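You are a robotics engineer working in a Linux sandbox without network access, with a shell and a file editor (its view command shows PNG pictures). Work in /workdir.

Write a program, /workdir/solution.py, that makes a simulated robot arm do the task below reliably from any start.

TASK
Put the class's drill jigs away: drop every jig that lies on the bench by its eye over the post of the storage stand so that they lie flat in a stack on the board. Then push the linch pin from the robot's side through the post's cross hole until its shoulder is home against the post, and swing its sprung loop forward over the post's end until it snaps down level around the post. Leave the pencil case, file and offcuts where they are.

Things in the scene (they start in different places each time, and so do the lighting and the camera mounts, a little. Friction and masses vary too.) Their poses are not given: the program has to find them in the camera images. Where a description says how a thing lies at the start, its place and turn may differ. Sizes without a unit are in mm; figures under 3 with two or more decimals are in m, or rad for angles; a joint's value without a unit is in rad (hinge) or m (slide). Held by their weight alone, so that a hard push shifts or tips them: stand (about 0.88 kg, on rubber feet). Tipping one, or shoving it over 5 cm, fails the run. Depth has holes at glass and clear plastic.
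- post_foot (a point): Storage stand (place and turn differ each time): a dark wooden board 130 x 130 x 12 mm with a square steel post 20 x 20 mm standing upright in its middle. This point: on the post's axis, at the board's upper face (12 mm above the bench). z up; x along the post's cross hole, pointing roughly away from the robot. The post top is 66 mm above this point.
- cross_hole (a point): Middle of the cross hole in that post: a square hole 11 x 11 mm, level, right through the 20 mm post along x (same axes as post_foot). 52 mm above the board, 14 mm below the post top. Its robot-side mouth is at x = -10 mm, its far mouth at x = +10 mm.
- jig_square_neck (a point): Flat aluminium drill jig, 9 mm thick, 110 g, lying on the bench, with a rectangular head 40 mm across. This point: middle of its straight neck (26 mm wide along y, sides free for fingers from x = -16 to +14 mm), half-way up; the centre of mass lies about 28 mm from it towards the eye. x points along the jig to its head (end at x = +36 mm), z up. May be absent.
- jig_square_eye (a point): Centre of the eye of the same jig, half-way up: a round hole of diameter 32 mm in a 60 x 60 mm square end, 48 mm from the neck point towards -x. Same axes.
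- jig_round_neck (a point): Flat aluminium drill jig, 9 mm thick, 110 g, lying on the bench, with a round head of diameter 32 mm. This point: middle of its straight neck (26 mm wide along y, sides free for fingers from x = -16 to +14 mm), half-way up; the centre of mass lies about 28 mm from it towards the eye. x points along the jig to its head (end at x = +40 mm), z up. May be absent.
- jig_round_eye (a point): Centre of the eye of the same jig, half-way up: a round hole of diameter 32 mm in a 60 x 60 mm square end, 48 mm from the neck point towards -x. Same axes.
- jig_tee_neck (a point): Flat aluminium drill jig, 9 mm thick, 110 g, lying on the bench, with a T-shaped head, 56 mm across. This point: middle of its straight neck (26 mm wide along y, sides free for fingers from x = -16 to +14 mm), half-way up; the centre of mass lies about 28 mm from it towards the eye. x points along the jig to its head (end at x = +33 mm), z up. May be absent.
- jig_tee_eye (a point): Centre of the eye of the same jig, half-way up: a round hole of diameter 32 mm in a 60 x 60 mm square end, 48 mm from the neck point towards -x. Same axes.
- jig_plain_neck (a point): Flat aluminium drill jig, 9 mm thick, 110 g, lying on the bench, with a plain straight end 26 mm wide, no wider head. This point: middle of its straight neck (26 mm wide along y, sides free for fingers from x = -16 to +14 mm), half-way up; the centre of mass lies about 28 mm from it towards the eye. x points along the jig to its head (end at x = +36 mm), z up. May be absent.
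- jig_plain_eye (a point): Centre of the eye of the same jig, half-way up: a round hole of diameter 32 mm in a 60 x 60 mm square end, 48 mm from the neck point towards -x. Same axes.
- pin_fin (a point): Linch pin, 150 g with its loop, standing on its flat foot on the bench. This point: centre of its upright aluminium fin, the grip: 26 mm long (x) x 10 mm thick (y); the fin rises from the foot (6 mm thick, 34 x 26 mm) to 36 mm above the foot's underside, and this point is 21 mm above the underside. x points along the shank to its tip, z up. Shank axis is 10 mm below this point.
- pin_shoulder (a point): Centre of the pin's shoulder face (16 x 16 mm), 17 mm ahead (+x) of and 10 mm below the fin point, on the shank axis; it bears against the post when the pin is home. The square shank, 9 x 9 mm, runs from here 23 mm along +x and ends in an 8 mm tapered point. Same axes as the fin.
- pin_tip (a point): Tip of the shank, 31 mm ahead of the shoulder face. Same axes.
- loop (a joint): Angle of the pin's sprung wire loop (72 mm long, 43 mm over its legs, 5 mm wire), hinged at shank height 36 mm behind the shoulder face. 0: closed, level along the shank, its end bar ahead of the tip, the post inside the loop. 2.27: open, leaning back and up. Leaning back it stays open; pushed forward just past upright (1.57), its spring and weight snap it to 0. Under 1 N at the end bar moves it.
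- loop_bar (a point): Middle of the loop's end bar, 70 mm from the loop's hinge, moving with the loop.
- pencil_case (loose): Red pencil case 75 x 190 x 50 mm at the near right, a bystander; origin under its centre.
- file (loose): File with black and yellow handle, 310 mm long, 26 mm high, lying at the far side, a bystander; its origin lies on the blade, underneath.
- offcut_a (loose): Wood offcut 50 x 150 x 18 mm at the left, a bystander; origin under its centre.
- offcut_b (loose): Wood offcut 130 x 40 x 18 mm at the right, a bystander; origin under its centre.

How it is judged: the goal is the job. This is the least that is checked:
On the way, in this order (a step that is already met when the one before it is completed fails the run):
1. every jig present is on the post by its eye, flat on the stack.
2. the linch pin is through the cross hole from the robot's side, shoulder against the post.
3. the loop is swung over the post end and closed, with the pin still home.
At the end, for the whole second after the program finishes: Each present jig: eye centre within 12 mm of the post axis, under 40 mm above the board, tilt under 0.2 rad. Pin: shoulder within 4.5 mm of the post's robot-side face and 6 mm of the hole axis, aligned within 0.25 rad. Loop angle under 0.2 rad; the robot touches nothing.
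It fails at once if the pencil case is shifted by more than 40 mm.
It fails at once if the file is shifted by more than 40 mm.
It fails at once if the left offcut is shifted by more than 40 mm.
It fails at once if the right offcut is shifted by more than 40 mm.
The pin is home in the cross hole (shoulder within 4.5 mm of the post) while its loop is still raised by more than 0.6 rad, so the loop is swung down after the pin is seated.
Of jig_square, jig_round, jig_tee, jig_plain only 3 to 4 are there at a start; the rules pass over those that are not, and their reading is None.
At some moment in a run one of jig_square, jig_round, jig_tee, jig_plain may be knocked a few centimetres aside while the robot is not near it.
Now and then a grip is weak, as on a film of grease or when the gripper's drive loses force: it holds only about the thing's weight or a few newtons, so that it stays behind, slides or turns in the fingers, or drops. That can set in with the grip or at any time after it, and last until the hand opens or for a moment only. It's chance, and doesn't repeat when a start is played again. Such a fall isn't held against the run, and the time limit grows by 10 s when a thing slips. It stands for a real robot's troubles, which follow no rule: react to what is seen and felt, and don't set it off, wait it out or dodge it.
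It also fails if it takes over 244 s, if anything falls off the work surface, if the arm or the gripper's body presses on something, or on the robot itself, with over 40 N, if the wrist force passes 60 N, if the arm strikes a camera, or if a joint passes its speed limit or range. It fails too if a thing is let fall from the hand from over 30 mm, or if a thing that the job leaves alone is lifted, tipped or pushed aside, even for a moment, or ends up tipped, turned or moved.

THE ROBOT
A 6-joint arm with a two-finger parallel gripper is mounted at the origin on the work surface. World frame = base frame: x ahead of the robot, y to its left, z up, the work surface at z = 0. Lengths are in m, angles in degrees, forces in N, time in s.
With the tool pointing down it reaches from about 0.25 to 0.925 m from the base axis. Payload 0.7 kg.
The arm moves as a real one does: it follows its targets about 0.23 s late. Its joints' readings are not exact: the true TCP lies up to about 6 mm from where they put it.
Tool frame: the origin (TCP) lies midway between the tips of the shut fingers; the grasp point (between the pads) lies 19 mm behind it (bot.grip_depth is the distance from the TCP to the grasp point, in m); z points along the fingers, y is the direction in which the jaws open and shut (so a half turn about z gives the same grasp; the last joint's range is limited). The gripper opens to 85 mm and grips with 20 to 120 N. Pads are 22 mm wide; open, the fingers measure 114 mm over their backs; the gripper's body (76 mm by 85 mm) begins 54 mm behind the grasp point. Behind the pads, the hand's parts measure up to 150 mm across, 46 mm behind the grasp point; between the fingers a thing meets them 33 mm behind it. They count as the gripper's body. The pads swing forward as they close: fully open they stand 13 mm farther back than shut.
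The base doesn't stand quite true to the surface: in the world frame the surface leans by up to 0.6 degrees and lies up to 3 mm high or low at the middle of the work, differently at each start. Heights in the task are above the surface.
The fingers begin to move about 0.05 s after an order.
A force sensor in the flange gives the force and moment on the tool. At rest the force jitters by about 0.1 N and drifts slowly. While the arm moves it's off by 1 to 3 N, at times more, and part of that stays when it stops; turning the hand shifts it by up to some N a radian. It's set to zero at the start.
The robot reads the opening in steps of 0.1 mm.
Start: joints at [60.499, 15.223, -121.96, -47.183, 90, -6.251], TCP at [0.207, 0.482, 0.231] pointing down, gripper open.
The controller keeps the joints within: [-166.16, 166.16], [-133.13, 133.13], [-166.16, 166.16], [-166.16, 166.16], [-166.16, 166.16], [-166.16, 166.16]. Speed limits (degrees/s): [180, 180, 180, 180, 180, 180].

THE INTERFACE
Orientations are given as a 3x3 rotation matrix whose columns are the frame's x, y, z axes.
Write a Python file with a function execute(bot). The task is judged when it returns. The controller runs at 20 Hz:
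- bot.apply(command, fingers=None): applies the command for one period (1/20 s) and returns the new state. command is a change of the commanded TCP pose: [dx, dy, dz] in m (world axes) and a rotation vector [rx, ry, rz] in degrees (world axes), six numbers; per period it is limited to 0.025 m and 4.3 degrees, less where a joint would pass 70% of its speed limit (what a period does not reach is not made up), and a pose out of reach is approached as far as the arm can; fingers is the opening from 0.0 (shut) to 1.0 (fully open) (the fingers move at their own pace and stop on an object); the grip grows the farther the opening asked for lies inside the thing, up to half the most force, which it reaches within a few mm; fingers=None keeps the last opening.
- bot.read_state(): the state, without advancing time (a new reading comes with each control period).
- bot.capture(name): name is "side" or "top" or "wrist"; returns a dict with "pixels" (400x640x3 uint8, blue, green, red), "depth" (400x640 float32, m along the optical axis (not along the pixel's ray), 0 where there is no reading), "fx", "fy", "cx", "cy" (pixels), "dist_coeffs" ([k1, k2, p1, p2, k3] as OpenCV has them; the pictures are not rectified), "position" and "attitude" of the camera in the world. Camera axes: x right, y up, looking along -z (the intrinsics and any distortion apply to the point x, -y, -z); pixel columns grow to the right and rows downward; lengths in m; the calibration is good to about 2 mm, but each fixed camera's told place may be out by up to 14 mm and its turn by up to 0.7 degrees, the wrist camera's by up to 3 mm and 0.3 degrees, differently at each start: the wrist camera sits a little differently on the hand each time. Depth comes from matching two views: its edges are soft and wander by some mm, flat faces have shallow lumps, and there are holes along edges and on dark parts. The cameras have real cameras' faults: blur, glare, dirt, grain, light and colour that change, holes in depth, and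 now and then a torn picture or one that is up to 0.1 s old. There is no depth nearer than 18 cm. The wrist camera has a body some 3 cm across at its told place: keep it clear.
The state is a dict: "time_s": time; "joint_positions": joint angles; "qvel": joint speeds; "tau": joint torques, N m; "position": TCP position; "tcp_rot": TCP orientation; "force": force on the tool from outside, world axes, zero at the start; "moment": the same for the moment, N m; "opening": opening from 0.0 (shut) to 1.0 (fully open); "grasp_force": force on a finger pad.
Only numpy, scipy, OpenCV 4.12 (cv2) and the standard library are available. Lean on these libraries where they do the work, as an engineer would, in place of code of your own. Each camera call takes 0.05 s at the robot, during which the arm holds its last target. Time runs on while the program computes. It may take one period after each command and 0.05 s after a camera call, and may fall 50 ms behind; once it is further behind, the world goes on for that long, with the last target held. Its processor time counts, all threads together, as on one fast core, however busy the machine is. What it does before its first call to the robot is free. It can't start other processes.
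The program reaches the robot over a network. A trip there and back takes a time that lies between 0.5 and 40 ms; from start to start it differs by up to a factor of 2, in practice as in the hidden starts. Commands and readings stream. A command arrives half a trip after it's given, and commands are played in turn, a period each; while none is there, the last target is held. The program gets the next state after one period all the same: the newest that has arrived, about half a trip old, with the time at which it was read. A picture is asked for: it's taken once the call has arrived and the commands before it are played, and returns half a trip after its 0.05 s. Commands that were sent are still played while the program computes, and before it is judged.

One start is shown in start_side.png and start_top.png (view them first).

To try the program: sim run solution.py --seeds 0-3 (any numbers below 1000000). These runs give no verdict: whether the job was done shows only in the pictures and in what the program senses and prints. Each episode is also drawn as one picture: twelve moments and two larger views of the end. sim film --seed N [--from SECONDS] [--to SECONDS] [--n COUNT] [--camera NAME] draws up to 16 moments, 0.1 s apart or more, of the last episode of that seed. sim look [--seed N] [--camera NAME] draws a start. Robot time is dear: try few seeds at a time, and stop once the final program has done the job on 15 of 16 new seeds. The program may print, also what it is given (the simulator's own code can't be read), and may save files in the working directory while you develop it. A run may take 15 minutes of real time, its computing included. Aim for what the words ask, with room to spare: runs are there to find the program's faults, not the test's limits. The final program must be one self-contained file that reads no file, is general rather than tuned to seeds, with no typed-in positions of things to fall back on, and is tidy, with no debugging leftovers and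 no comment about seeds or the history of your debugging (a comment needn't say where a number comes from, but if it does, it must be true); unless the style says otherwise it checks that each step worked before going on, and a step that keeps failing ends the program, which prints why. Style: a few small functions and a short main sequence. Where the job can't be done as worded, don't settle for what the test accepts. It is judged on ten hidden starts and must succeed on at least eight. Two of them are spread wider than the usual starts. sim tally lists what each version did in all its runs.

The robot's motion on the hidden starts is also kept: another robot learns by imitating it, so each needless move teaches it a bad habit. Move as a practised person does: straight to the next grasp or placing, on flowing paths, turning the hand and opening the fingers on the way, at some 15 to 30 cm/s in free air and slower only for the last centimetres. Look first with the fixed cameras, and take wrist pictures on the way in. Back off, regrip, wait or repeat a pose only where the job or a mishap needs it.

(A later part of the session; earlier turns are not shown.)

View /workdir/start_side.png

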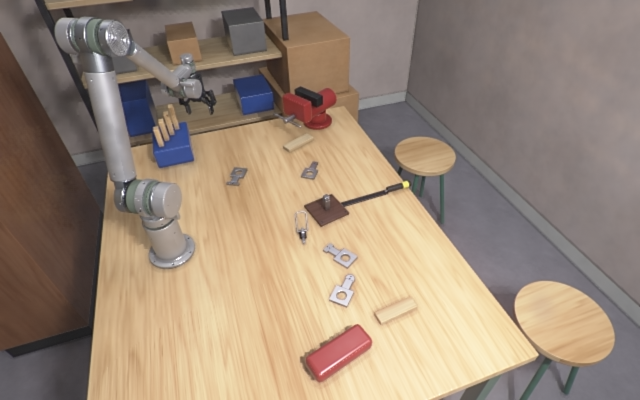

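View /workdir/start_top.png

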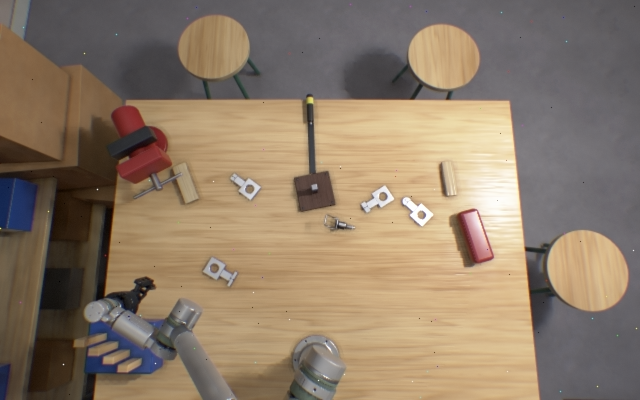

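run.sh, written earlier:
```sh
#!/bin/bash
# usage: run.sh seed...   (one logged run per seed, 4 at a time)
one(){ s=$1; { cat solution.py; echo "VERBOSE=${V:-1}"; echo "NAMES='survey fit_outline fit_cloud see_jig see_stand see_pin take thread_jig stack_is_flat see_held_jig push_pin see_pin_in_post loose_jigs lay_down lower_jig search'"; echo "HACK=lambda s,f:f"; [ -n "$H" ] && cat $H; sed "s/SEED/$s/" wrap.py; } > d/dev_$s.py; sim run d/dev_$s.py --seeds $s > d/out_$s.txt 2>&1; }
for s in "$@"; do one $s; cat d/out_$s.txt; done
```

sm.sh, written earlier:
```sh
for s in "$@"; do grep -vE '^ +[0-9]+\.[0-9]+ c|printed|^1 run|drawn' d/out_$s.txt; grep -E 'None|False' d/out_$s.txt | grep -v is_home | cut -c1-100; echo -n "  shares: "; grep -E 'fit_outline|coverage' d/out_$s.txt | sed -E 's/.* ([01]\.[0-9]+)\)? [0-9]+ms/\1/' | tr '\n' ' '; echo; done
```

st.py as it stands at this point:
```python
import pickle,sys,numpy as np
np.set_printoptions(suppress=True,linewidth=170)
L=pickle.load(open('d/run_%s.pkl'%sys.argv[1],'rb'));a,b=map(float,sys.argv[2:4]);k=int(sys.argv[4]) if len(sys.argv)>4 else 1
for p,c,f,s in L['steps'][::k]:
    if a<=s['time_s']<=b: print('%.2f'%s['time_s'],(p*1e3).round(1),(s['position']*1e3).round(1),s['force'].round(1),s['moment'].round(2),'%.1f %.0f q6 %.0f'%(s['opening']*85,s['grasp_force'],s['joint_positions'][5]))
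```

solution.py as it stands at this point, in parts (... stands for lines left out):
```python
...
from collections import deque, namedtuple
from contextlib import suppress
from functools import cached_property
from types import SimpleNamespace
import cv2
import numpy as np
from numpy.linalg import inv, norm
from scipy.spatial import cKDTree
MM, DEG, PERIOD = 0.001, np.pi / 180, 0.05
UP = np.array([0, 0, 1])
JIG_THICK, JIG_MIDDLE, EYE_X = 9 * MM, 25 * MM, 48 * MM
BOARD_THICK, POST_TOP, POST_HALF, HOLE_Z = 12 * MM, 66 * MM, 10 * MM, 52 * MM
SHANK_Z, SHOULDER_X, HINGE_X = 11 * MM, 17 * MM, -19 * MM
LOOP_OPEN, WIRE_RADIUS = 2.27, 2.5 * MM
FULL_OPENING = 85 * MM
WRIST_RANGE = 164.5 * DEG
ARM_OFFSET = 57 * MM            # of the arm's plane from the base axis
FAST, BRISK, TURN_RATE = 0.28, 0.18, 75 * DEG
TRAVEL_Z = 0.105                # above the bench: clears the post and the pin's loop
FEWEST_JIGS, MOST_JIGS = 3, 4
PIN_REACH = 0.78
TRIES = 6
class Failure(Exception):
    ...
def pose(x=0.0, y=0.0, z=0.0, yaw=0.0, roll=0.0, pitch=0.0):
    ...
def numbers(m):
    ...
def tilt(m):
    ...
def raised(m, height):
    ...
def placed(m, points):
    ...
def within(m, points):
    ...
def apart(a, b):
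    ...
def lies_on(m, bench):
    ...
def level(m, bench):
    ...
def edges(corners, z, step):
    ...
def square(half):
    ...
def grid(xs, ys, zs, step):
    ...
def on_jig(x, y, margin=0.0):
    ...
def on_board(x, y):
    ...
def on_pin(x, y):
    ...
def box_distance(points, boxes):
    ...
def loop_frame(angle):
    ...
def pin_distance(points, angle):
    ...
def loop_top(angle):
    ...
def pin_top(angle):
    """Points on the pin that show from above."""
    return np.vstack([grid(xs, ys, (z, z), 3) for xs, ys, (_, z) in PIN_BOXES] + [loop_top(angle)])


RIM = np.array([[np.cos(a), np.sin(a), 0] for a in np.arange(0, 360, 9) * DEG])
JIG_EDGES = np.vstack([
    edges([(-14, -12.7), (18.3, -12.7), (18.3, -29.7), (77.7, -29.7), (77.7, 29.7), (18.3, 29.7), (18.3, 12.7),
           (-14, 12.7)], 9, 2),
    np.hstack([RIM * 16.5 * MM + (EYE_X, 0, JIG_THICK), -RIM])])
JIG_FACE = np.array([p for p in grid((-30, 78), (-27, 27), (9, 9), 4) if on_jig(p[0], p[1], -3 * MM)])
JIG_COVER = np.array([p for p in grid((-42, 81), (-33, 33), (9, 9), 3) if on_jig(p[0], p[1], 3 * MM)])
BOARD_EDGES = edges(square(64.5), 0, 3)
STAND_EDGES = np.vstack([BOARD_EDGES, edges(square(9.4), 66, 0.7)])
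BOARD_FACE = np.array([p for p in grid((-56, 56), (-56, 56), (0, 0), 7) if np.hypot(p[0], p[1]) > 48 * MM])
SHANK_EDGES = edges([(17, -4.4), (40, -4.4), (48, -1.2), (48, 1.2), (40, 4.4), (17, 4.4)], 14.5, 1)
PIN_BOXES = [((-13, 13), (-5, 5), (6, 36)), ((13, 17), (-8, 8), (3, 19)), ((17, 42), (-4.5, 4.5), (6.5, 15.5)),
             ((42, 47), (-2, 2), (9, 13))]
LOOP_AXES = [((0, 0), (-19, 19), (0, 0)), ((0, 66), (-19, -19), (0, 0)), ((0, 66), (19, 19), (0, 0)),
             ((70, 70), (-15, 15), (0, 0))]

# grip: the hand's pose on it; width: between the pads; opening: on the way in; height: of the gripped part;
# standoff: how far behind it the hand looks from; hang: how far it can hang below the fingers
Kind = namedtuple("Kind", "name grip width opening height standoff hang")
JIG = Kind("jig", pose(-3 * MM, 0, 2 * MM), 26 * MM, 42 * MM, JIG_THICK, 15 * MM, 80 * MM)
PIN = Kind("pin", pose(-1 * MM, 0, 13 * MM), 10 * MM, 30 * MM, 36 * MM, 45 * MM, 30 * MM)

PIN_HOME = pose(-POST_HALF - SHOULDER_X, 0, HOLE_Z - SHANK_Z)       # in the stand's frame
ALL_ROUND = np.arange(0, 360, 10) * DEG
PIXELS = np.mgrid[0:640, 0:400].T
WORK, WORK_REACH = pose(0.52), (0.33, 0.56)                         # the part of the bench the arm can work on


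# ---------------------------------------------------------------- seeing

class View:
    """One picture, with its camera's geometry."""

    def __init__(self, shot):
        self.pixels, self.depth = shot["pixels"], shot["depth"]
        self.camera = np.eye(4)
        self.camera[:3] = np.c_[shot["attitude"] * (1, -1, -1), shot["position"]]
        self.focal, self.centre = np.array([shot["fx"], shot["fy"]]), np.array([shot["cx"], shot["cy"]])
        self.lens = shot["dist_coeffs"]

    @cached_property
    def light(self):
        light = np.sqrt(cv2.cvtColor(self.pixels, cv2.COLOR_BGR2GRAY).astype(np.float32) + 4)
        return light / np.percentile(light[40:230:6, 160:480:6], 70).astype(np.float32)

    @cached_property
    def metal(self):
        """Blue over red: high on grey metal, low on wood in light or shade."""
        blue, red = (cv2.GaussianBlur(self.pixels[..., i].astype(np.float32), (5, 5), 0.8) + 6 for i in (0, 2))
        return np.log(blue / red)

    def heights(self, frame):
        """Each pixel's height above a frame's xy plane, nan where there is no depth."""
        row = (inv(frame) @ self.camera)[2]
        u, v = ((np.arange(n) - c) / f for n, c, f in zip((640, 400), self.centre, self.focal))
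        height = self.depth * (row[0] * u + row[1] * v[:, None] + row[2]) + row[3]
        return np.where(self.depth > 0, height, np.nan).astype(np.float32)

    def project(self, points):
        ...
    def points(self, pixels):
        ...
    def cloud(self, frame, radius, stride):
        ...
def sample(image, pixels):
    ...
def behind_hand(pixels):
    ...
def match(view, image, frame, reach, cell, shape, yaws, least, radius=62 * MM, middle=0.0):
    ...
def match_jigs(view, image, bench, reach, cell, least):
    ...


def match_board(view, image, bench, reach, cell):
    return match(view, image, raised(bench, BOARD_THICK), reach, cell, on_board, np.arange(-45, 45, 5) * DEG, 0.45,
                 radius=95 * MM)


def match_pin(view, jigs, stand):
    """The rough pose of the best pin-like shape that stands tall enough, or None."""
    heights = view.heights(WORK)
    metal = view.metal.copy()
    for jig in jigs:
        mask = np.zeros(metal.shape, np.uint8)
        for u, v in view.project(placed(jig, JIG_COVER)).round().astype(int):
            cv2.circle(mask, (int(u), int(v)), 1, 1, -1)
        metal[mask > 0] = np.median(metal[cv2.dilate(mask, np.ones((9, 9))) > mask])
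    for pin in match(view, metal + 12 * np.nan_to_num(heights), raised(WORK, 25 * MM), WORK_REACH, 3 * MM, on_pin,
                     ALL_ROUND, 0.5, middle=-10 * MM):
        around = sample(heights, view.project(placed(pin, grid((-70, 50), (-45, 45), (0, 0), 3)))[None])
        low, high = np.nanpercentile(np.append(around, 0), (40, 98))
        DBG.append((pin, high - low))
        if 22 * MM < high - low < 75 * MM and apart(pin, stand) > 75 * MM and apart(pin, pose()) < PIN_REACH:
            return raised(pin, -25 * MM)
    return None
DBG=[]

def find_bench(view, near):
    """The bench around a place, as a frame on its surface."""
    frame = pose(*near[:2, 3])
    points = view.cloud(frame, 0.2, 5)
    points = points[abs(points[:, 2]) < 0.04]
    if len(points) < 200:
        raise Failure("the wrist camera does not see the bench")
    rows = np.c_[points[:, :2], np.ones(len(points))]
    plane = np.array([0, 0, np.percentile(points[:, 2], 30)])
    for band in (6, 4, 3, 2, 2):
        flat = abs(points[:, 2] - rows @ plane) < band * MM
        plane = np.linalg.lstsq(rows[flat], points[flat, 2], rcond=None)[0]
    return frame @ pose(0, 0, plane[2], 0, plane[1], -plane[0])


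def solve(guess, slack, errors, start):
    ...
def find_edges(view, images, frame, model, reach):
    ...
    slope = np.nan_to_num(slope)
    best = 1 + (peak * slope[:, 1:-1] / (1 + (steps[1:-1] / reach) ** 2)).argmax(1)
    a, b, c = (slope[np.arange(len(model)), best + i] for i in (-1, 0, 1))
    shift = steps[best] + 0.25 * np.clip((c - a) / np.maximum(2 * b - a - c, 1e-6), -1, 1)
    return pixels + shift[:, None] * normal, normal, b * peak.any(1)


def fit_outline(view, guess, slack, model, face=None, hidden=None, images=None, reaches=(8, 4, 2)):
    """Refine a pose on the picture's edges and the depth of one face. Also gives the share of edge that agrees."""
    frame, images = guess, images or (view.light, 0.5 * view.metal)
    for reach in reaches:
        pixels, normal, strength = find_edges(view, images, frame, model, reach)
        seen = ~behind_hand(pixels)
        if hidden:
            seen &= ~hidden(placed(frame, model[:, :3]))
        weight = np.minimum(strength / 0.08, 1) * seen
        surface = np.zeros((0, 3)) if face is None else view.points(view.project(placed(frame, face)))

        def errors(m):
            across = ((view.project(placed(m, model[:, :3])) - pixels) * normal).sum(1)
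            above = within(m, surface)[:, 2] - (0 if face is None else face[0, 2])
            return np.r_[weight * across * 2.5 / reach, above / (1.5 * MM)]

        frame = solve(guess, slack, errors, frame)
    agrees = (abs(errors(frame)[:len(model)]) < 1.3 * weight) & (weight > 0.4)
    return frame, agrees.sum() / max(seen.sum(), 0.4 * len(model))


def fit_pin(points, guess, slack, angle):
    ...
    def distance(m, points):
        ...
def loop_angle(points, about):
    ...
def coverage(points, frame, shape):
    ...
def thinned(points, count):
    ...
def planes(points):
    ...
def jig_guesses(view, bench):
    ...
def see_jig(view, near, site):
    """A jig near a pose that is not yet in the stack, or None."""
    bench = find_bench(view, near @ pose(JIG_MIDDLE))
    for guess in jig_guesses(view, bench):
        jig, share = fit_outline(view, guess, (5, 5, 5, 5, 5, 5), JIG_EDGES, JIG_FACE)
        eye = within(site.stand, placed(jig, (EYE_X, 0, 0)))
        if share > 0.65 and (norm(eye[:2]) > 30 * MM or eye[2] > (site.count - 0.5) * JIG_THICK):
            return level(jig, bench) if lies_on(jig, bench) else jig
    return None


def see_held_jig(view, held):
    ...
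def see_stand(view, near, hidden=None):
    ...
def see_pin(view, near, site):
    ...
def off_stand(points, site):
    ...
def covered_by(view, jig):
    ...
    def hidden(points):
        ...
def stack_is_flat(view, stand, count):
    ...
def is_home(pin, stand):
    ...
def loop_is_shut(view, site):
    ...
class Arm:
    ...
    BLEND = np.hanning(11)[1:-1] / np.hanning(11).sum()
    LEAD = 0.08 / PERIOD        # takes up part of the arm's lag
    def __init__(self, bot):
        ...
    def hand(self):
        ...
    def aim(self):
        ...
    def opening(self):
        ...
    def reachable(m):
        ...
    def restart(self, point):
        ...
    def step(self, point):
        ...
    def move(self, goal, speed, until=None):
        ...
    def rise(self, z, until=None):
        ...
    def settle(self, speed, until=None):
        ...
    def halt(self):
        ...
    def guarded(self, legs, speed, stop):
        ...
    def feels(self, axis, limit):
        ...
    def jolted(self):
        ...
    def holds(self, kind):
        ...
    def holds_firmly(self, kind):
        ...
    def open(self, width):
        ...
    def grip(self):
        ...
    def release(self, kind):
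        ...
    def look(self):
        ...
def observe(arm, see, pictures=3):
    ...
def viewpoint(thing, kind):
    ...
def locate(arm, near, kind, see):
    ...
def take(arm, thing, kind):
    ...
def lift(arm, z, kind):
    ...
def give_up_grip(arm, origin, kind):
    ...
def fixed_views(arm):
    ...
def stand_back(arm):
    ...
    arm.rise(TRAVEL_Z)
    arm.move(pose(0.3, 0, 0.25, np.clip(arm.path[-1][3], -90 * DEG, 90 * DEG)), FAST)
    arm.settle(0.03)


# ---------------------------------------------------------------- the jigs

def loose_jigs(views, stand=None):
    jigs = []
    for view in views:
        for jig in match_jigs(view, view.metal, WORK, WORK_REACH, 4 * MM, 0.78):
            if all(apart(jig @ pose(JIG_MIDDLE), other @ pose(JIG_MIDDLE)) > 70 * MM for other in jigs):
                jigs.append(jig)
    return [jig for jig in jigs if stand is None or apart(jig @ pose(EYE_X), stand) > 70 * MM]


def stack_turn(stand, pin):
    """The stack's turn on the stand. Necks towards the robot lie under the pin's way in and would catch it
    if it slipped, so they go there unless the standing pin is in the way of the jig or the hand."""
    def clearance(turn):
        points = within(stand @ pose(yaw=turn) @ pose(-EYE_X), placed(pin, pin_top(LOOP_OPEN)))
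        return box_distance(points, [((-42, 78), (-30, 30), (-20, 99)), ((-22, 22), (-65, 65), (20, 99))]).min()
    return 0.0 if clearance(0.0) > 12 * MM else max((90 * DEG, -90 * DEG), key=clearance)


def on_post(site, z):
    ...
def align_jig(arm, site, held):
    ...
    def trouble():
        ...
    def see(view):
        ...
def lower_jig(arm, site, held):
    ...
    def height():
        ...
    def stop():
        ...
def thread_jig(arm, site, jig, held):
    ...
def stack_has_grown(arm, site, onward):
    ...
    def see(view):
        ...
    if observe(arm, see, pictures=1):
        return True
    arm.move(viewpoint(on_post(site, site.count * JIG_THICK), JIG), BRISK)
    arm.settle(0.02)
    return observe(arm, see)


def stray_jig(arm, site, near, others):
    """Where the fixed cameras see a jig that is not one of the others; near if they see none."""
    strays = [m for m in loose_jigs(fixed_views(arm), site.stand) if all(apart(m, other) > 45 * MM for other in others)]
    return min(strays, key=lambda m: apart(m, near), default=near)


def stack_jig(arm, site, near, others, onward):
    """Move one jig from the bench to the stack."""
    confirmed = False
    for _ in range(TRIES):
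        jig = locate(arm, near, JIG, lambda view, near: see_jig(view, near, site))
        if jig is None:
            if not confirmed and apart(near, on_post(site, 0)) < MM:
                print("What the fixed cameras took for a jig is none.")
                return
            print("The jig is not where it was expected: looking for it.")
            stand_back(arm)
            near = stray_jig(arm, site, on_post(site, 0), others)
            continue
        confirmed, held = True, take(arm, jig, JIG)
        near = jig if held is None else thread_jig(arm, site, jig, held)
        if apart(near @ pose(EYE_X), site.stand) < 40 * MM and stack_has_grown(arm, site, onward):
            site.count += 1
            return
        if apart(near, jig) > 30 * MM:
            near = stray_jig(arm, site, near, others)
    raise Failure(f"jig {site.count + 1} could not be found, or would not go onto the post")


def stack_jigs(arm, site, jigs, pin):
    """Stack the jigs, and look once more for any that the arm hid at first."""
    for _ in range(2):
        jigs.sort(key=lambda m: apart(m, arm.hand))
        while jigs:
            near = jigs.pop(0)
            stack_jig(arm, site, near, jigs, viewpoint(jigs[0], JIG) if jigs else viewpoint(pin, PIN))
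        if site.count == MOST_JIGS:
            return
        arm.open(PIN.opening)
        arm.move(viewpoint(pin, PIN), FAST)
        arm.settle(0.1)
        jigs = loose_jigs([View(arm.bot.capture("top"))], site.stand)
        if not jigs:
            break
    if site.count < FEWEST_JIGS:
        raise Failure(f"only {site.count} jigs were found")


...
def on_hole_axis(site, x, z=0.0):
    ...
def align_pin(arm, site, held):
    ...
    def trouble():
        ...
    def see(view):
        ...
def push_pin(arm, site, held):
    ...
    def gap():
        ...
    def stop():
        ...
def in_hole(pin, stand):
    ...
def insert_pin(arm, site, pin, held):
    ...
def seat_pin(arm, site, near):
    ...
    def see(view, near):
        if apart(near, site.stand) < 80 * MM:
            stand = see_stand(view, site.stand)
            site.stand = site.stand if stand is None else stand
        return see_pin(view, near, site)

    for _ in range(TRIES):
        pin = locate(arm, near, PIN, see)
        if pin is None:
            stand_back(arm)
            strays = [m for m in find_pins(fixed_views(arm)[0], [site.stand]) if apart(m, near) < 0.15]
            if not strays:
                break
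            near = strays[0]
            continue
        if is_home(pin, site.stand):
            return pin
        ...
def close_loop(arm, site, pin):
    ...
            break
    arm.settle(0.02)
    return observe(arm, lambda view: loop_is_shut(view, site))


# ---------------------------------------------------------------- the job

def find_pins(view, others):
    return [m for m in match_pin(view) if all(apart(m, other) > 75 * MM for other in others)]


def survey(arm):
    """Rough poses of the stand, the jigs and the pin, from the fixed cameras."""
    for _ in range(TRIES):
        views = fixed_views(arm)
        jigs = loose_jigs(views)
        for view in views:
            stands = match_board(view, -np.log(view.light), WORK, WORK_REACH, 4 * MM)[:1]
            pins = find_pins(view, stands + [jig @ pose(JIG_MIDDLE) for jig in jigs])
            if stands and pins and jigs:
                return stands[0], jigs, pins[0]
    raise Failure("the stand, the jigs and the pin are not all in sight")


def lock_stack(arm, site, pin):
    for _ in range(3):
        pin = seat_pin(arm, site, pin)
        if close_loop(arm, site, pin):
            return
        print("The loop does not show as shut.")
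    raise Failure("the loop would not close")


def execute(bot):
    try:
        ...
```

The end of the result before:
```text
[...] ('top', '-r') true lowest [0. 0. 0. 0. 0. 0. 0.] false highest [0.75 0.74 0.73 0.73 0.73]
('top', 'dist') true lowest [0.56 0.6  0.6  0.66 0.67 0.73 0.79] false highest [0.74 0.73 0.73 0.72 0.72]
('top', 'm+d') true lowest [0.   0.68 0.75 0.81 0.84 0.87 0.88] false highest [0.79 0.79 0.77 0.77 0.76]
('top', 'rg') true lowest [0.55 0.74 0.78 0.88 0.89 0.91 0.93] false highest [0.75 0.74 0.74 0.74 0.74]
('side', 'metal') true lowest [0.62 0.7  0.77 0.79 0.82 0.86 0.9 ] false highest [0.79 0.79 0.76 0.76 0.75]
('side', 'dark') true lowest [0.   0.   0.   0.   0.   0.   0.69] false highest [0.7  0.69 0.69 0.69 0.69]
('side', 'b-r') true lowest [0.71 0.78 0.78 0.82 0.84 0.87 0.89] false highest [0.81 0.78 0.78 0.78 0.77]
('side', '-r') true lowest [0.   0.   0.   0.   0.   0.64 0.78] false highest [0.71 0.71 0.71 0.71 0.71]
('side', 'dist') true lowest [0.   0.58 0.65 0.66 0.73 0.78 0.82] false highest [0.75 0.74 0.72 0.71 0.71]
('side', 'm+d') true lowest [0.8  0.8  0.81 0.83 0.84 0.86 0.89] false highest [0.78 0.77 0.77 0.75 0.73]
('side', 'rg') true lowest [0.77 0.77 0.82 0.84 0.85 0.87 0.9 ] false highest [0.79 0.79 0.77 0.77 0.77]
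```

```bash
cd /workdir; cat > t12.py <<'E'
__name__='x';exec(open('t10.py').read())
def mp(view,jigs,stand,im):
    heights=view.heights(WORK);im=im.copy()
    for jig in jigs:
        mask=np.zeros(im.shape,np.uint8)
        for u,v in view.project(placed(jig,JIG_COVER)).round().astype(int): cv2.circle(mask,(int(u),int(v)),1,1,-1)
        im[mask>0]=np.median(im[cv2.dilate(mask,np.ones((9,9)))>mask])
    LS.clear();M=match(view,im+12*fill(heights),raised(WORK,.025),WORK_REACH,3*MM,on_pin,ALL_ROUND,.45,middle=-.01);o=[]
    for s,pin in zip(LS,M):
        a=sample(heights,view.project(placed(pin,grid((-70,50),(-45,45),(0,0),3)))[None]);lo,mid,hi=np.nanpercentile(np.append(a,0),(40,75,98))
        if .02<hi-lo<.075 and mid-lo<.015 and apart(pin,stand)>.075 and apart(pin,pose())<.78:o.append((s,pin,hi-lo,mid-lo))
    return o
R={}
for k,d in enumerate(D):
    t,sd=View(d['top']),View(d['side']);J=loose_jigs([t,sd] if k==31 else [t]);st=match_board(t,-np.log(t.light),WORK,WORK_REACH,4*MM)[0]
    px=cv2.GaussianBlur(t.pixels.astype('f4'),(5,5),.8)+6;bg=np.log(px[...,0]/px[...,1]);line=[]
    for n,im in(('m',t.metal),('bg',1.6*bg),('m+d',t.metal-t.light),('bg+d',1.6*bg-t.light)):
        o=mp(t,J,st,im);line.append('%s %s %s'%(n,[x[0] for x in o[:3]],(numbers(o[0][1])[[0,1,3]]*[1e3,1e3,57.3]).round().astype(int) if o else None))
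    print(k,' | '.join(line),round(o[0][2]*1e3),round(o[0][3]*1e3))
E
python3 t12.py
```

```text
0 m [0.8, 0.47] [448 117 110] | bg [0.82, 0.47] [445 117 110] | m+d [0.86, 0.5] [445 117 110] | bg+d [0.86, 0.49] [445 117 110] 30 6
1 m [0.85, 0.55, 0.53] [439  48 -20] | bg [0.85, 0.54] [439  48 -20] | m+d [0.84, 0.6, 0.45] [436  48 -20] | bg+d [0.83, 0.59] [436  48 -20] 29 5
2 m [0.81, 0.62, 0.45] [ 435 -120   60] | bg [0.86, 0.61, 0.47] [ 435 -120   60] | m+d [0.86, 0.61, 0.46] [ 435 -120   60] | bg+d [0.84, 0.62, 0.46] [ 435 -120   60] 28 6
3 m [0.89, 0.47, 0.46] [475 168 160] | bg [0.89] [475 168 160] | m+d [0.87, 0.59, 0.52] [475 168 160] | bg+d [0.86, 0.6, 0.53] [475 168 160] 35 8
4 m [0.83] [ 450 -108   60] | bg [0.86] [ 447 -108   60] | m+d [0.85] [ 445 -108   70] | bg+d [0.86] [ 445 -108   70] 32 5
5 m [0.83, 0.52, 0.47] [455 145 -10] | bg [0.85, 0.51, 0.49] [455 145 -10] | m+d [0.85, 0.49] [455 148 -10] | bg+d [0.84, 0.58, 0.51] [455 148 -10] 28 5
6 m [0.85, 0.52, 0.47] [470  66 140] | bg [0.84, 0.51, 0.47] [470  66 140] | m+d [0.83, 0.53] [470  66 140] | bg+d [0.81, 0.52] [470  66 140] 32 5
7 m [0.82, 0.5, 0.47] [439  49  90] | bg [0.84, 0.5, 0.46] [439  49  90] | m+d [0.83, 0.56, 0.45] [437  49 100] | bg+d [0.83, 0.62] [437  49 100] 32 5
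8 m [0.83] [ 454 -101  -50] | bg [0.83] [ 454 -101  -50] | m+d [0.82, 0.51] [ 453 -102  -60] | bg+d [0.82] [ 454 -101  -50] 32 6
9 m [0.51, 0.48] [ 433 -173   90] | bg [0.81, 0.5, 0.46] [ 430 -170   90] | m+d [0.75, 0.46] [ 430 -170   90] | bg+d [0.86, 0.46] [ 430 -161   90] 31 6
10 m [0.86, 0.58, 0.55] [484 -91 150] | bg [0.86, 0.61, 0.57] [484 -91 150] | m+d [0.86, 0.63, 0.54] [484 -91 150] | bg+d [0.85, 0.65, 0.47] [487 -91 150] 31 6
11 m [0.86, 0.55, 0.55] [492 108 -60] | bg [0.87, 0.54, 0.53] [492 108 -60] | m+d [0.86, 0.59] [492 108 -60] | bg+d [0.86, 0.63] [492 108 -60] 31 6
12 m [0.86] [446 201 140] | bg [0.85] [446 201 140] | m+d [0.87] [446 201 140] | bg+d [0.86] [446 201 140] 32 6
13 m [0.8] [444  18  40] | bg [0.81] [444  18  40] | m+d [0.78] [439  20  50] | bg+d [0.78] [439  20  50] 33 6
14 m [0.75, 0.46] [ 412 -238  -90] | bg [0.77, 0.48] [ 412 -238  -90] | m+d [0.76] [ 410 -235 -100] | bg+d [0.76, 0.47] [ 410 -232 -100] 30 5
15 m [0.79, 0.57, 0.47] [526  65  50] | bg [0.8, 0.58, 0.47] [526  65  50] | m+d [0.82, 0.57, 0.5] [523  65  50] | bg+d [0.82, 0.58, 0.51] [523  65  50] 33 6
16 m [0.76, 0.58, 0.48] [ 502 -130  -90] | bg [0.77, 0.61, 0.5] [ 502 -130  -90] | m+d [0.78, 0.6, 0.49] [ 502 -130  -90] | bg+d [0.76, 0.63, 0.63] [ 502 -130  -90] 31 5
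17 m [0.85, 0.48, 0.46] [ 439 -126   20] | bg [0.86] [ 442 -123   20] | m+d [0.85] [ 439 -123   20] | bg+d [0.85] [ 439 -123   20] 28 5
18 m [0.86, 0.56] [ 428  -75 -120] | bg [0.86, 0.55, 0.49] [ 427  -71 -130] | m+d [0.87, 0.49, 0.48] [ 427  -71 -130] | bg+d [0.87, 0.57] [ 427  -71 -130] 32 6
19 m [0.85, 0.49] [535 138 110] | bg [0.86, 0.48] [535 138 110] | m+d [0.83, 0.47, 0.46] [535 138 110] | bg+d [0.82, 0.46] [535 138 110] 33 5
20 m [0.76, 0.57] [421 242  50] | bg [0.78, 0.57] [421 242  50] | m+d [0.78] [421 242  50] | bg+d [0.78, 0.5] [421 242  50] 32 6
21 m [0.85, 0.49, 0.47] [403 182 150] | bg [0.86, 0.5] [403 182 150] | m+d [0.86] [403 182 150] | bg+d [0.85, 0.64] [403 182 150] 28 6
22 m [0.77, 0.59, 0.52] [457  71  50] | bg [0.77, 0.58, 0.51] [457  71  50] | m+d [0.79, 0.58, 0.49] [457  71  50] | bg+d [0.76, 0.56, 0.48] [457  71  50] 37 6
23 m [0.81, 0.54, 0.52] [441  42  60] | bg [0.81, 0.52, 0.5] [441  42  60] | m+d [0.86, 0.64, 0.62] [438  42  60] | bg+d [0.85, 0.65, 0.63] [438  42  60] 36 6
24 m [0.76, 0.57, 0.46] [ 538 -175  -90] | bg [0.78, 0.58, 0.45] [ 538 -175  -90] | m+d [0.77, 0.58] [ 538 -175  -90] | bg+d [0.76, 0.59] [ 538 -175  -90] 32 6
25 m [0.76, 0.59, 0.49] [ 499 -151  -90] | bg [0.79, 0.52] [ 499 -151  -90] | m+d [0.76, 0.54, 0.51] [ 496 -151  -90] | bg+d [0.76, 0.58, 0.46] [ 494 -151 -100] 32 5
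26 m [0.79, 0.58, 0.56] [450 -12 -60] | bg [0.79, 0.56, 0.56] [450 -12 -60] | m+d [0.81, 0.6, 0.52] [450 -12 -60] | bg+d [0.81, 0.6, 0.49] [450 -12 -60] 31 7
27 m [0.79, 0.55, 0.55] [ 396 -146   80] | bg [0.8, 0.56, 0.56] [ 396 -146   80] | m+d [0.81, 0.62, 0.48] [ 393 -146   80] | bg+d [0.8, 0.64, 0.52] [ 393 -146   80] 32 5
28 m [0.82, 0.52, 0.52] [ 494   74 -100] | bg [0.81, 0.51, 0.47] [ 494   74 -100] | m+d [0.85, 0.54, 0.47] [ 491   74 -100] | bg+d [0.84, 0.57, 0.47] [ 491   74 -100] 30 6
29 m [0.86, 0.51, 0.46] [444  46  80] | bg [0.86, 0.5] [444  46  80] | m+d [0.88, 0.53, 0.48] [444  46  80] | bg+d [0.88, 0.53, 0.48] [444  46  80] 32 6
30 m [0.85, 0.6, 0.5] [484 -47 -50] | bg [0.85, 0.61, 0.49] [484 -47 -50] | m+d [0.84, 0.63, 0.5] [481 -44 -50] | bg+d [0.83, 0.65, 0.55] [481 -44 -50] 31 7
31 m [0.75] [474 117  40] | bg [0.78] [471 114  40] | m+d [0.8, 0.46] [471 114  40] | bg+d [0.79, 0.59] [471 114  40] 31 6
32 m [0.84, 0.61] [454 -68 -30] | bg [0.85, 0.57] [454 -68 -30] | m+d [0.87, 0.6] [454 -65 -30] | bg+d [0.85] [454 -65 -30] 32 5
33 m [0.8, 0.5, 0.49] [ 499  138 -110] | bg [0.79, 0.48, 0.48] [ 499  138 -110] | m+d [0.84, 0.48] [ 499  141 -110] | bg+d [0.83, 0.47] [ 499  141 -110] 34 7
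```

```bash
cd /workdir; python3 - <<'E'
exec(open('ed.py').read())
cut("    @cached_property\n    def metal","    def heights",'''    def blue_over(self, channel):
        """High on grey metal and low on wood, in light or shade."""
        blue, other = (cv2.GaussianBlur(self.pixels[..., i].astype(np.float32), (5, 5), 0.8) for i in (BLUE, channel))
        return np.log((blue + 6) / (other + 6))

    @cached_property
    def metal(self):
        return self.blue_over(RED)

    @cached_property
    def metal_in_glare(self):
        """Glare saturates red first."""
        return 1.6 * self.blue_over(GREEN)

''')
rep("UP = np","BLUE, GREEN, RED = range(3)\nUP = np")
cut("def match_pin","def find_bench",'''def match_pin(view, jigs, stand):
    """The rough pose of the best pin-like shape that is tall and thin, or None. The jigs are painted out first."""
    heights, metal = view.heights(WORK), view.metal_in_glare.copy()
    for jig in jigs:
        mask = np.zeros(metal.shape, np.uint8)
        for u, v in view.project(placed(jig, JIG_COVER)).round().astype(int).tolist():
            cv2.circle(mask, (u, v), 1, 1, -1)
        metal[mask > 0] = np.median(metal[cv2.dilate(mask, np.ones((9, 9))) > mask])
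    relief = np.nan_to_num(heights - np.nanmedian(heights[abs(heights) < 0.05])).clip(-0.02, 0.08)
    for pin in match(view, metal + 12 * relief, raised(WORK, 25 * MM), WORK_REACH, 3 * MM, on_pin, ALL_ROUND, 0.55,
                     middle=-10 * MM):
        around = sample(relief, view.project(placed(pin, grid((-70, 50), (-45, 45), (0, 0), 3)))[None])
        low, most, top = np.percentile(around, (40, 75, 98))
        tall_and_thin = top - low > 18 * MM and most - low < 15 * MM
        if tall_and_thin and apart(pin, stand) > 60 * MM and apart(pin, pose()) < PIN_REACH:
            return raised(pin, -25 * MM)
    return None


''')
cut("def loose_jigs","def stack_turn",'''def spot_jigs(view, known, things):
    """Jigs in a fixed camera's picture other than the known ones, and clear of some (pose, radius) things."""
    found = []
    for image in (view.metal, view.metal_in_glare):
        for jig in match_jigs(view, image, WORK, WORK_REACH, 4 * MM, 0.79):
            taken = things + [(other @ pose(JIG_MIDDLE), 65 * MM) for other in known + found]
            if all(apart(jig @ pose(JIG_MIDDLE), place) > radius for place, radius in taken):
                found.append(jig)
    return found


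''')
cut("def stray_jig","def stack_jig(",'''def stray_jig(arm, site, near, others):
    """Where the fixed cameras see a jig that is not one of the others; near if they see none."""
    top, side = fixed_views(arm)
    strays = (spot_jigs(top, others, [(site.stand, 65 * MM)])
              or spot_jigs(side, others, [(site.stand, 0.11), (site.pin_place, 70 * MM)]))
    return min(strays, key=lambda m: apart(m, near), default=near)


''')
rep('''    confirmed = False
    for _ in range(TRIES):''','''    confirmed = False
    for attempt in range(TRIES):''')
rep("if not confirmed and apart(near, on_post(site, 0)) < MM:","if attempt and not confirmed:")
rep('''jigs = loose_jigs([View(arm.bot.capture("top"))], site.stand)''','''jigs = spot_jigs(View(arm.bot.capture("top")), [], [(site.stand, 65 * MM)])''')
cut("            strays = [m for m in find_pins","            continue\n        if is_home",'''            near = match_pin(View(arm.bot.capture("top")), [], site.stand)
            if near is None:
                break
''')
rep('''        if pin is None:
            stand_back(arm)''','''        if pin is None:
            if searched:
                break
            print("The pin is not where it was expected: looking for it.")
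            searched = True
            stand_back(arm)''')
rep('''        return see_pin(view, near, site)

''','''        return see_pin(view, near, site)

    searched = False
''')
cut("def find_pins","def lock_stack",'''def survey(arm):
    """Rough poses of the stand, the jigs and the pin, from the fixed cameras."""
    for _ in range(TRIES):
        top, side = fixed_views(arm)
        for view in (top, side):
            for stand in match_board(view, -np.log(view.light), WORK, WORK_REACH, 4 * MM)[:1]:
                jigs = spot_jigs(top, [], [(stand, 65 * MM)])
                pin = match_pin(view, jigs, stand)
                if pin is not None:
                    jigs += spot_jigs(side, jigs, [(stand, 65 * MM), (pin, 70 * MM)]) if len(jigs) < MOST_JIGS else []
                    return stand, jigs, pin
    raise Failure("the stand and the pin are not both in sight")


''')
cut("def survey","def lock_stack",'''def survey(arm):
    """Rough poses of the stand, the jigs and the pin, from the fixed cameras."""
    for attempt in range(TRIES):
        top, side = fixed_views(arm)
        view = side if attempt % 3 == 2 else top
        stands = match_board(view, -np.log(view.light), WORK, WORK_REACH, 4 * MM)
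        if not stands:
            continue
        jigs = spot_jigs(top, [], [(stands[0], 65 * MM)])
        pin = match_pin(view, jigs, stands[0])
        if pin is None:
            continue
        if len(jigs) < MOST_JIGS:
            jigs += spot_jigs(side, jigs, [(stands[0], 65 * MM), (pin, 70 * MM)])
        return stands[0], jigs, pin
    raise Failure("the stand and the pin are not both in sight")


''')
save()
E
awk 'length>120{print FNR}' solution.py
cat > t13.py <<'E'
__name__='x';exec(open('t10.py').read())
import time
for k,d in enumerate(D):
    class A:
        class bot: capture=lambda n:d[n]
    t=time.time();s,j,p=survey(A);print(k,len(j),(numbers(p)[[0,1,3]]*[1e3,1e3,57.3]).round(),'%.2f'%(time.time()-t),end=' | ')
E
python3 t13.py
```

```text
0 3 [448. 117. 110.] 0.41 | 1 4 [439.  48. -20.] 0.29 | 2 3 [ 435. -120.   60.] 0.39 | 3 4 [475. 168. 160.] 0.27 | 4 4 [ 447. -108.   60.] 0.27 | 5 3 [455. 145. -10.] 0.39 | 6 3 [470.  66. 140.] 0.39 | 7 3 [439.  49.  90.] 0.39 | 8 3 [ 454. -101.  -50.] 0.39 | 9 3 [ 430. -170.   90.] 0.39 | 10 4 [484. -91. 150.] 0.28 | 11 3 [492. 108. -60.] 0.39 | 12 4 [446. 201. 140.] 0.28 | 13 3 [444.  18.  40.] 0.38 | 14 3 [ 412. -238.  -90.] 0.39 | 15 3 [526.  65.  50.] 0.38 | 16 3 [ 502. -130.  -90.] 0.38 | 17 3 [ 442. -123.   20.] 0.39 | 18 4 [ 427.  -71. -130.] 0.27 | 19 4 [535. 138. 110.] 0.27 | 20 3 [421. 242.  50.] 0.38 | 21 3 [403. 182. 150.] 0.38 | 22 3 [457.  71.  50.] 0.39 | 23 4 [441.  42.  60.] 0.28 | 24 3 [ 538. -175.  -90.] 0.39 | 25 4 [ 499. -151.  -90.] 0.28 | 26 3 [450. -12. -60.] 0.39 | 27 3 [ 396. -146.   80.] 0.40 | 28 4 [ 494.   74. -100.] 0.28 | 29 3 [444.  46.  80.] 0.39 | 30 4 [484. -47. -50.] 0.27 | 31 4 [471. 114.  40.] 0.38 | 32 4 [454. -68. -30.] 0.28 | 33 3 [ 499.  138. -110.] 0.40 |
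```

```bash
cd /workdir; V=1 ./run.sh 10 11 13 >/dev/null; bash sm.sh 10 11 13
cat > ends.py <<'E'
import sys,glob,cv2,numpy as np,re
I=[]
for s in sys.argv[1:]:
    f=max(glob.glob('pics/film_*_%s.png'%s),key=lambda f:int(f.split('_')[1]));im=cv2.imread(f)[675:]
    t=np.hstack([cv2.resize(im[70:290,190:410],(330,330),interpolation=cv2.INTER_CUBIC),cv2.resize(im[70:400,640:1160],(520,330))]);cv2.putText(t,s,(5,25),0,.8,(0,0,255),2);I.append(t)
while len(I)%2:I.append(I[0]*0)
cv2.imwrite('pics/ends.png',np.vstack([np.hstack(I[i:i+2]) for i in range(0,len(I),2)]))
E
python3 ends.py 10 11 12 13
```

View /workdir/pics/ends.png

```text
seed 10: ran (49.06 s, 0.33 s of it while the program computed)
  peaks (forces smoothed over 0.04 s; joint_speed as a share of its limit): {'wrist_N': 8.78, 'joint_speed': 0.46}
    Done: 4 jigs stacked, pin home, loop shut.
  shares: 0.87 0.96 0.81 0.94 0.92 0.98 0.84 0.72 0.91 0.93 0.85 0.96 0.89 0.99 0.61 0.73 0.92 0.25 0.67 0.67 0.79 0.92 0.74 0.81 0.96 1.00 
seed 11: ran (46.91 s, 0.43 s of it while the program computed)
  peaks (forces smoothed over 0.04 s; joint_speed as a share of its limit): {'wrist_N': 9.14, 'joint_speed': 0.56}
    Done: 4 jigs stacked, pin home, loop shut.
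  shares: 0.87 0.97 0.63 0.87 0.93 0.98 0.63 0.88 0.96 0.99 0.64 0.85 0.86 0.98 0.64 0.82 0.98 0.29 0.82 0.98 0.68 0.87 0.75 0.74 0.92 1.00 
seed 13: ran (43.2 s, 0.47 s of it while the program computed)
  peaks (forces smoothed over 0.04 s; joint_speed as a share of its limit): {'wrist_N': 10.05, 'joint_speed': 0.55}
    Done: 3 jigs stacked, pin home, loop shut.
  shares: 0.97 0.93 0.82 0.87 0.95 0.94 0.65 0.88 0.90 0.90 0.59 0.74 0.89 0.24 0.79 0.61 0.80 0.80 0.82 0.84 0.91 1.00
```

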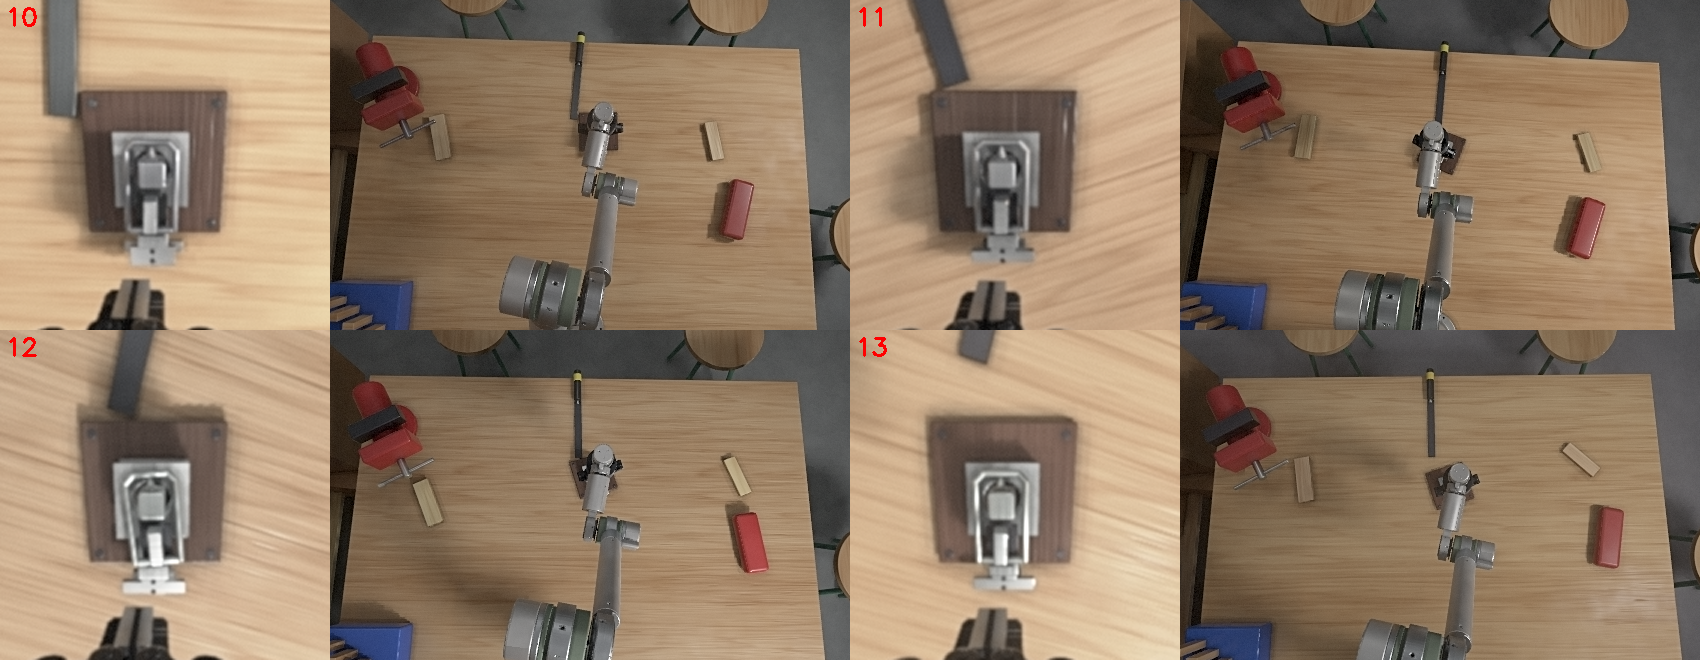

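```bash
cd /workdir; V=1 ./run.sh 100 109 112 113 >/dev/null; bash sm.sh 100 109 112 113; python3 ends.py 100 109 112 113
cat > t14.py <<'E'
exec(open('solution.py').read())
import pickle,sys
U=np.array([1e3,1e3,1e3,1/DEG,1/DEG,1/DEG]);np.set_printoptions(suppress=True,linewidth=170)
for sd in sys.argv[1:]:
    L=pickle.load(open('d/run_%s.pkl'%sd,'rb'));S=L['steps'];T=np.array([s[3]['time_s'] for s in S]);F=np.array([s[3]['force'] for s in S]);o=[]
    for name,t,ci,a,r in L['calls']:
        if name=='fit_outline' and len(a[3])==len(SHANK_EDGES): o.append('shank %s %.2f'%((numbers(inv(a[1])@r[0])*U)[:2].round(1),r[1]))
        if name=='push_pin':
            k=(T>t-2)&(T<t-.5);o.append('gap %.1f F %s'%(r*1e3,abs(F[k]-F[k][0]).max(0).round(1)))
        if name=='lower_jig':
            k=(T>t-1.3)&(T<t-.3);o.append('J%s'%abs(F[k]-F[k][0]).max().round(1))
        if name=='see_stand' and r is not None: st=r
        if name=='survey': o.append(str((numbers(r[0])*U)[[0,1,3]].round()))
    print(sd,*o,'q6max %.1f'%max(abs(s[3]['joint_positions'][5]) for s in S))
E
python3 t14.py 10 11 12 13 100 109 112 113
```

View /workdir/pics/ends.png

```text
seed 100: ran (42.5 s, 0.77 s of it while the program computed)
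  peaks (forces smoothed over 0.04 s; joint_speed as a share of its limit): {'wrist_N': 13.18, 'joint_speed': 0.55}
    The grip on the jig gave way at lift-off: gripping again.
    Done: 3 jigs stacked, pin home, loop shut.
  shares: 0.95 0.94 0.61 0.87 0.90 0.94 0.65 0.89 0.97 0.97 0.64 0.89 0.99 0.26 0.78 0.36 0.26 0.75 0.44 0.26 0.78 0.66 0.76 0.89 0.75 0.82 0.95 1.00 
seed 109: ran (50.96 s, 0.41 s of it while the program computed)
  peaks (forces smoothed over 0.04 s; joint_speed as a share of its limit): {'wrist_N': 13.84, 'joint_speed': 0.47}
    The jig is badly held: laying it down.
    The grip on the jig gave way at lift-off: gripping again.
    Done: 3 jigs stacked, pin home, loop shut.
  shares: 0.97 0.97 0.99 0.49 0.91 0.99 0.91 0.52 0.77 0.95 0.92 0.56 0.78 0.78 0.27 0.71 1.00 0.64 0.77 0.74 0.74 0.87 1.00 
seed 112: ran (50.44 s, 0.41 s of it while the program computed)
  peaks (forces smoothed over 0.04 s; joint_speed as a share of its limit): {'wrist_N': 6.74, 'joint_speed': 0.47}
    The grip on the pin gave way at lift-off: gripping again.
    Done: 4 jigs stacked, pin home, loop shut.
  shares: 0.84 0.90 0.86 0.92 0.95 0.97 0.61 0.85 0.84 0.94 0.64 0.82 0.82 0.96 0.65 0.81 0.97 0.23 0.73 0.91 0.70 0.82 0.75 0.70 0.92 1.00 
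seed 113: ran (90.82 s, 0.75 s of it while the program computed)
  peaks (forces smoothed over 0.04 s; joint_speed as a share of its limit): {'wrist_N': 13.64, 'joint_speed': 0.53}
    The pin caught at the hole.
    The pin is badly held: laying it down.
    The pin caught at the hole.
    The pin caught at the hole.
    The pin caught at the hole.
    The pin is badly held: laying it down.
    The pin caught at the hole.
    The pin caught at the hole.
    The pin caught at the hole.
    The pin is badly held: laying it down.
    The pin is badly held: laying it down.
    Done: 3 jigs stacked, pin home, loop shut.
  shares: 0.83 0.93 0.80 0.77 0.80 0.92 0.61 0.74 0.83 0.94 0.65 0.81 0.89 0.26 0.61 0.50 0.49 0.69 0.44 0.32 0.70 0.45 0.51 0.68 0.44 0.91 0.24 0.68 0.77 0.37 0.74 0.61 0.17 0.73 0.62 0.91 0.23 0.71 0.78 0.47 0.61 0.69 0.16 0.75 0.69 0.91 0.91 0.24 0.68 0.66 0.84 0.83 0.75 0.78 0.88 0.98 
10 [624. -40.   0.] J1.1 J1.0 J1.3 J0.7 shank [-2.3 -0.2] 0.67 gap 1.9 F [0.5 0.8 0.7] q6max 164.4
11 [568.   4. -20.] J0.9 J0.9 J1.1 J1.0 shank [-2.7 -0.3] 0.98 gap 3.4 F [0.9 0.4 1. ] q6max 141.4
12 [604. -20.  15.] J0.8 J1.2 J1.0 J1.1 shank [ 0.2 -0.3] 0.92 gap 1.8 F [0.4 0.9 0.7] q6max 141.8
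13 [568. -28.  20.] J0.7 J0.7 J1.1 shank [-4.7 -0.3] 0.61 gap 4.1 F [0.9 0.6 0.6] q6max 154.1
100 [604. -64.   0.] J1.0 J0.8 J1.1 shank [-1.7  0.6] 0.36 shank [-1.8  0.5] 0.44 shank [-1.6  0.2] 0.66 gap 0.1 F [0.6 0.7 1. ] q6max 120.1
109 [576.  -8.  10.] J1.0 J1.3 J0.9 shank [ 0.8 -0.6] 1.00 gap -0.4 F [0.7 0.4 0.8] q6max 72.1
112 [512. 112. -20.] J0.9 J0.9 J1.2 J1.5 shank [ 0.1 -0.3] 0.91 gap -0.9 F [0.7 0.6 0.7] q6max 164.7
113 [572.  84.   5.] J0.9 J1.4 J1.2 shank [1.5 1.2] 0.50 gap 19.4 F [1.  1.2 0.7] shank [-0.1  3. ] 0.44 shank [0.2 3. ] 0.45 shank [0.4 3. ] 0.44 shank [0.1 0.9] 0.77 gap 21.4 F [1.  0.8 0.8] shank [-2.3  0.4] 0.61 gap 24.4 F [0.7 0.4 0.7] shank [ 1.7 -0.4] 0.62 gap 22.3 F [0.6 0.7 1. ] shank [0.3 0.9] 0.78 gap 22.5 F [0.6 1.4 0.7] shank [-3.1  0.5] 0.69 gap 24.4 F [0.5 1.  1.4] shank [ 0.2 -0.4] 0.69 gap 25.2 F [1.1 0.5 1. ] shank [-2.7 -0.7] 0.66 gap 2.5 F [1.2 0.8 0.9] q6max 134.9
```

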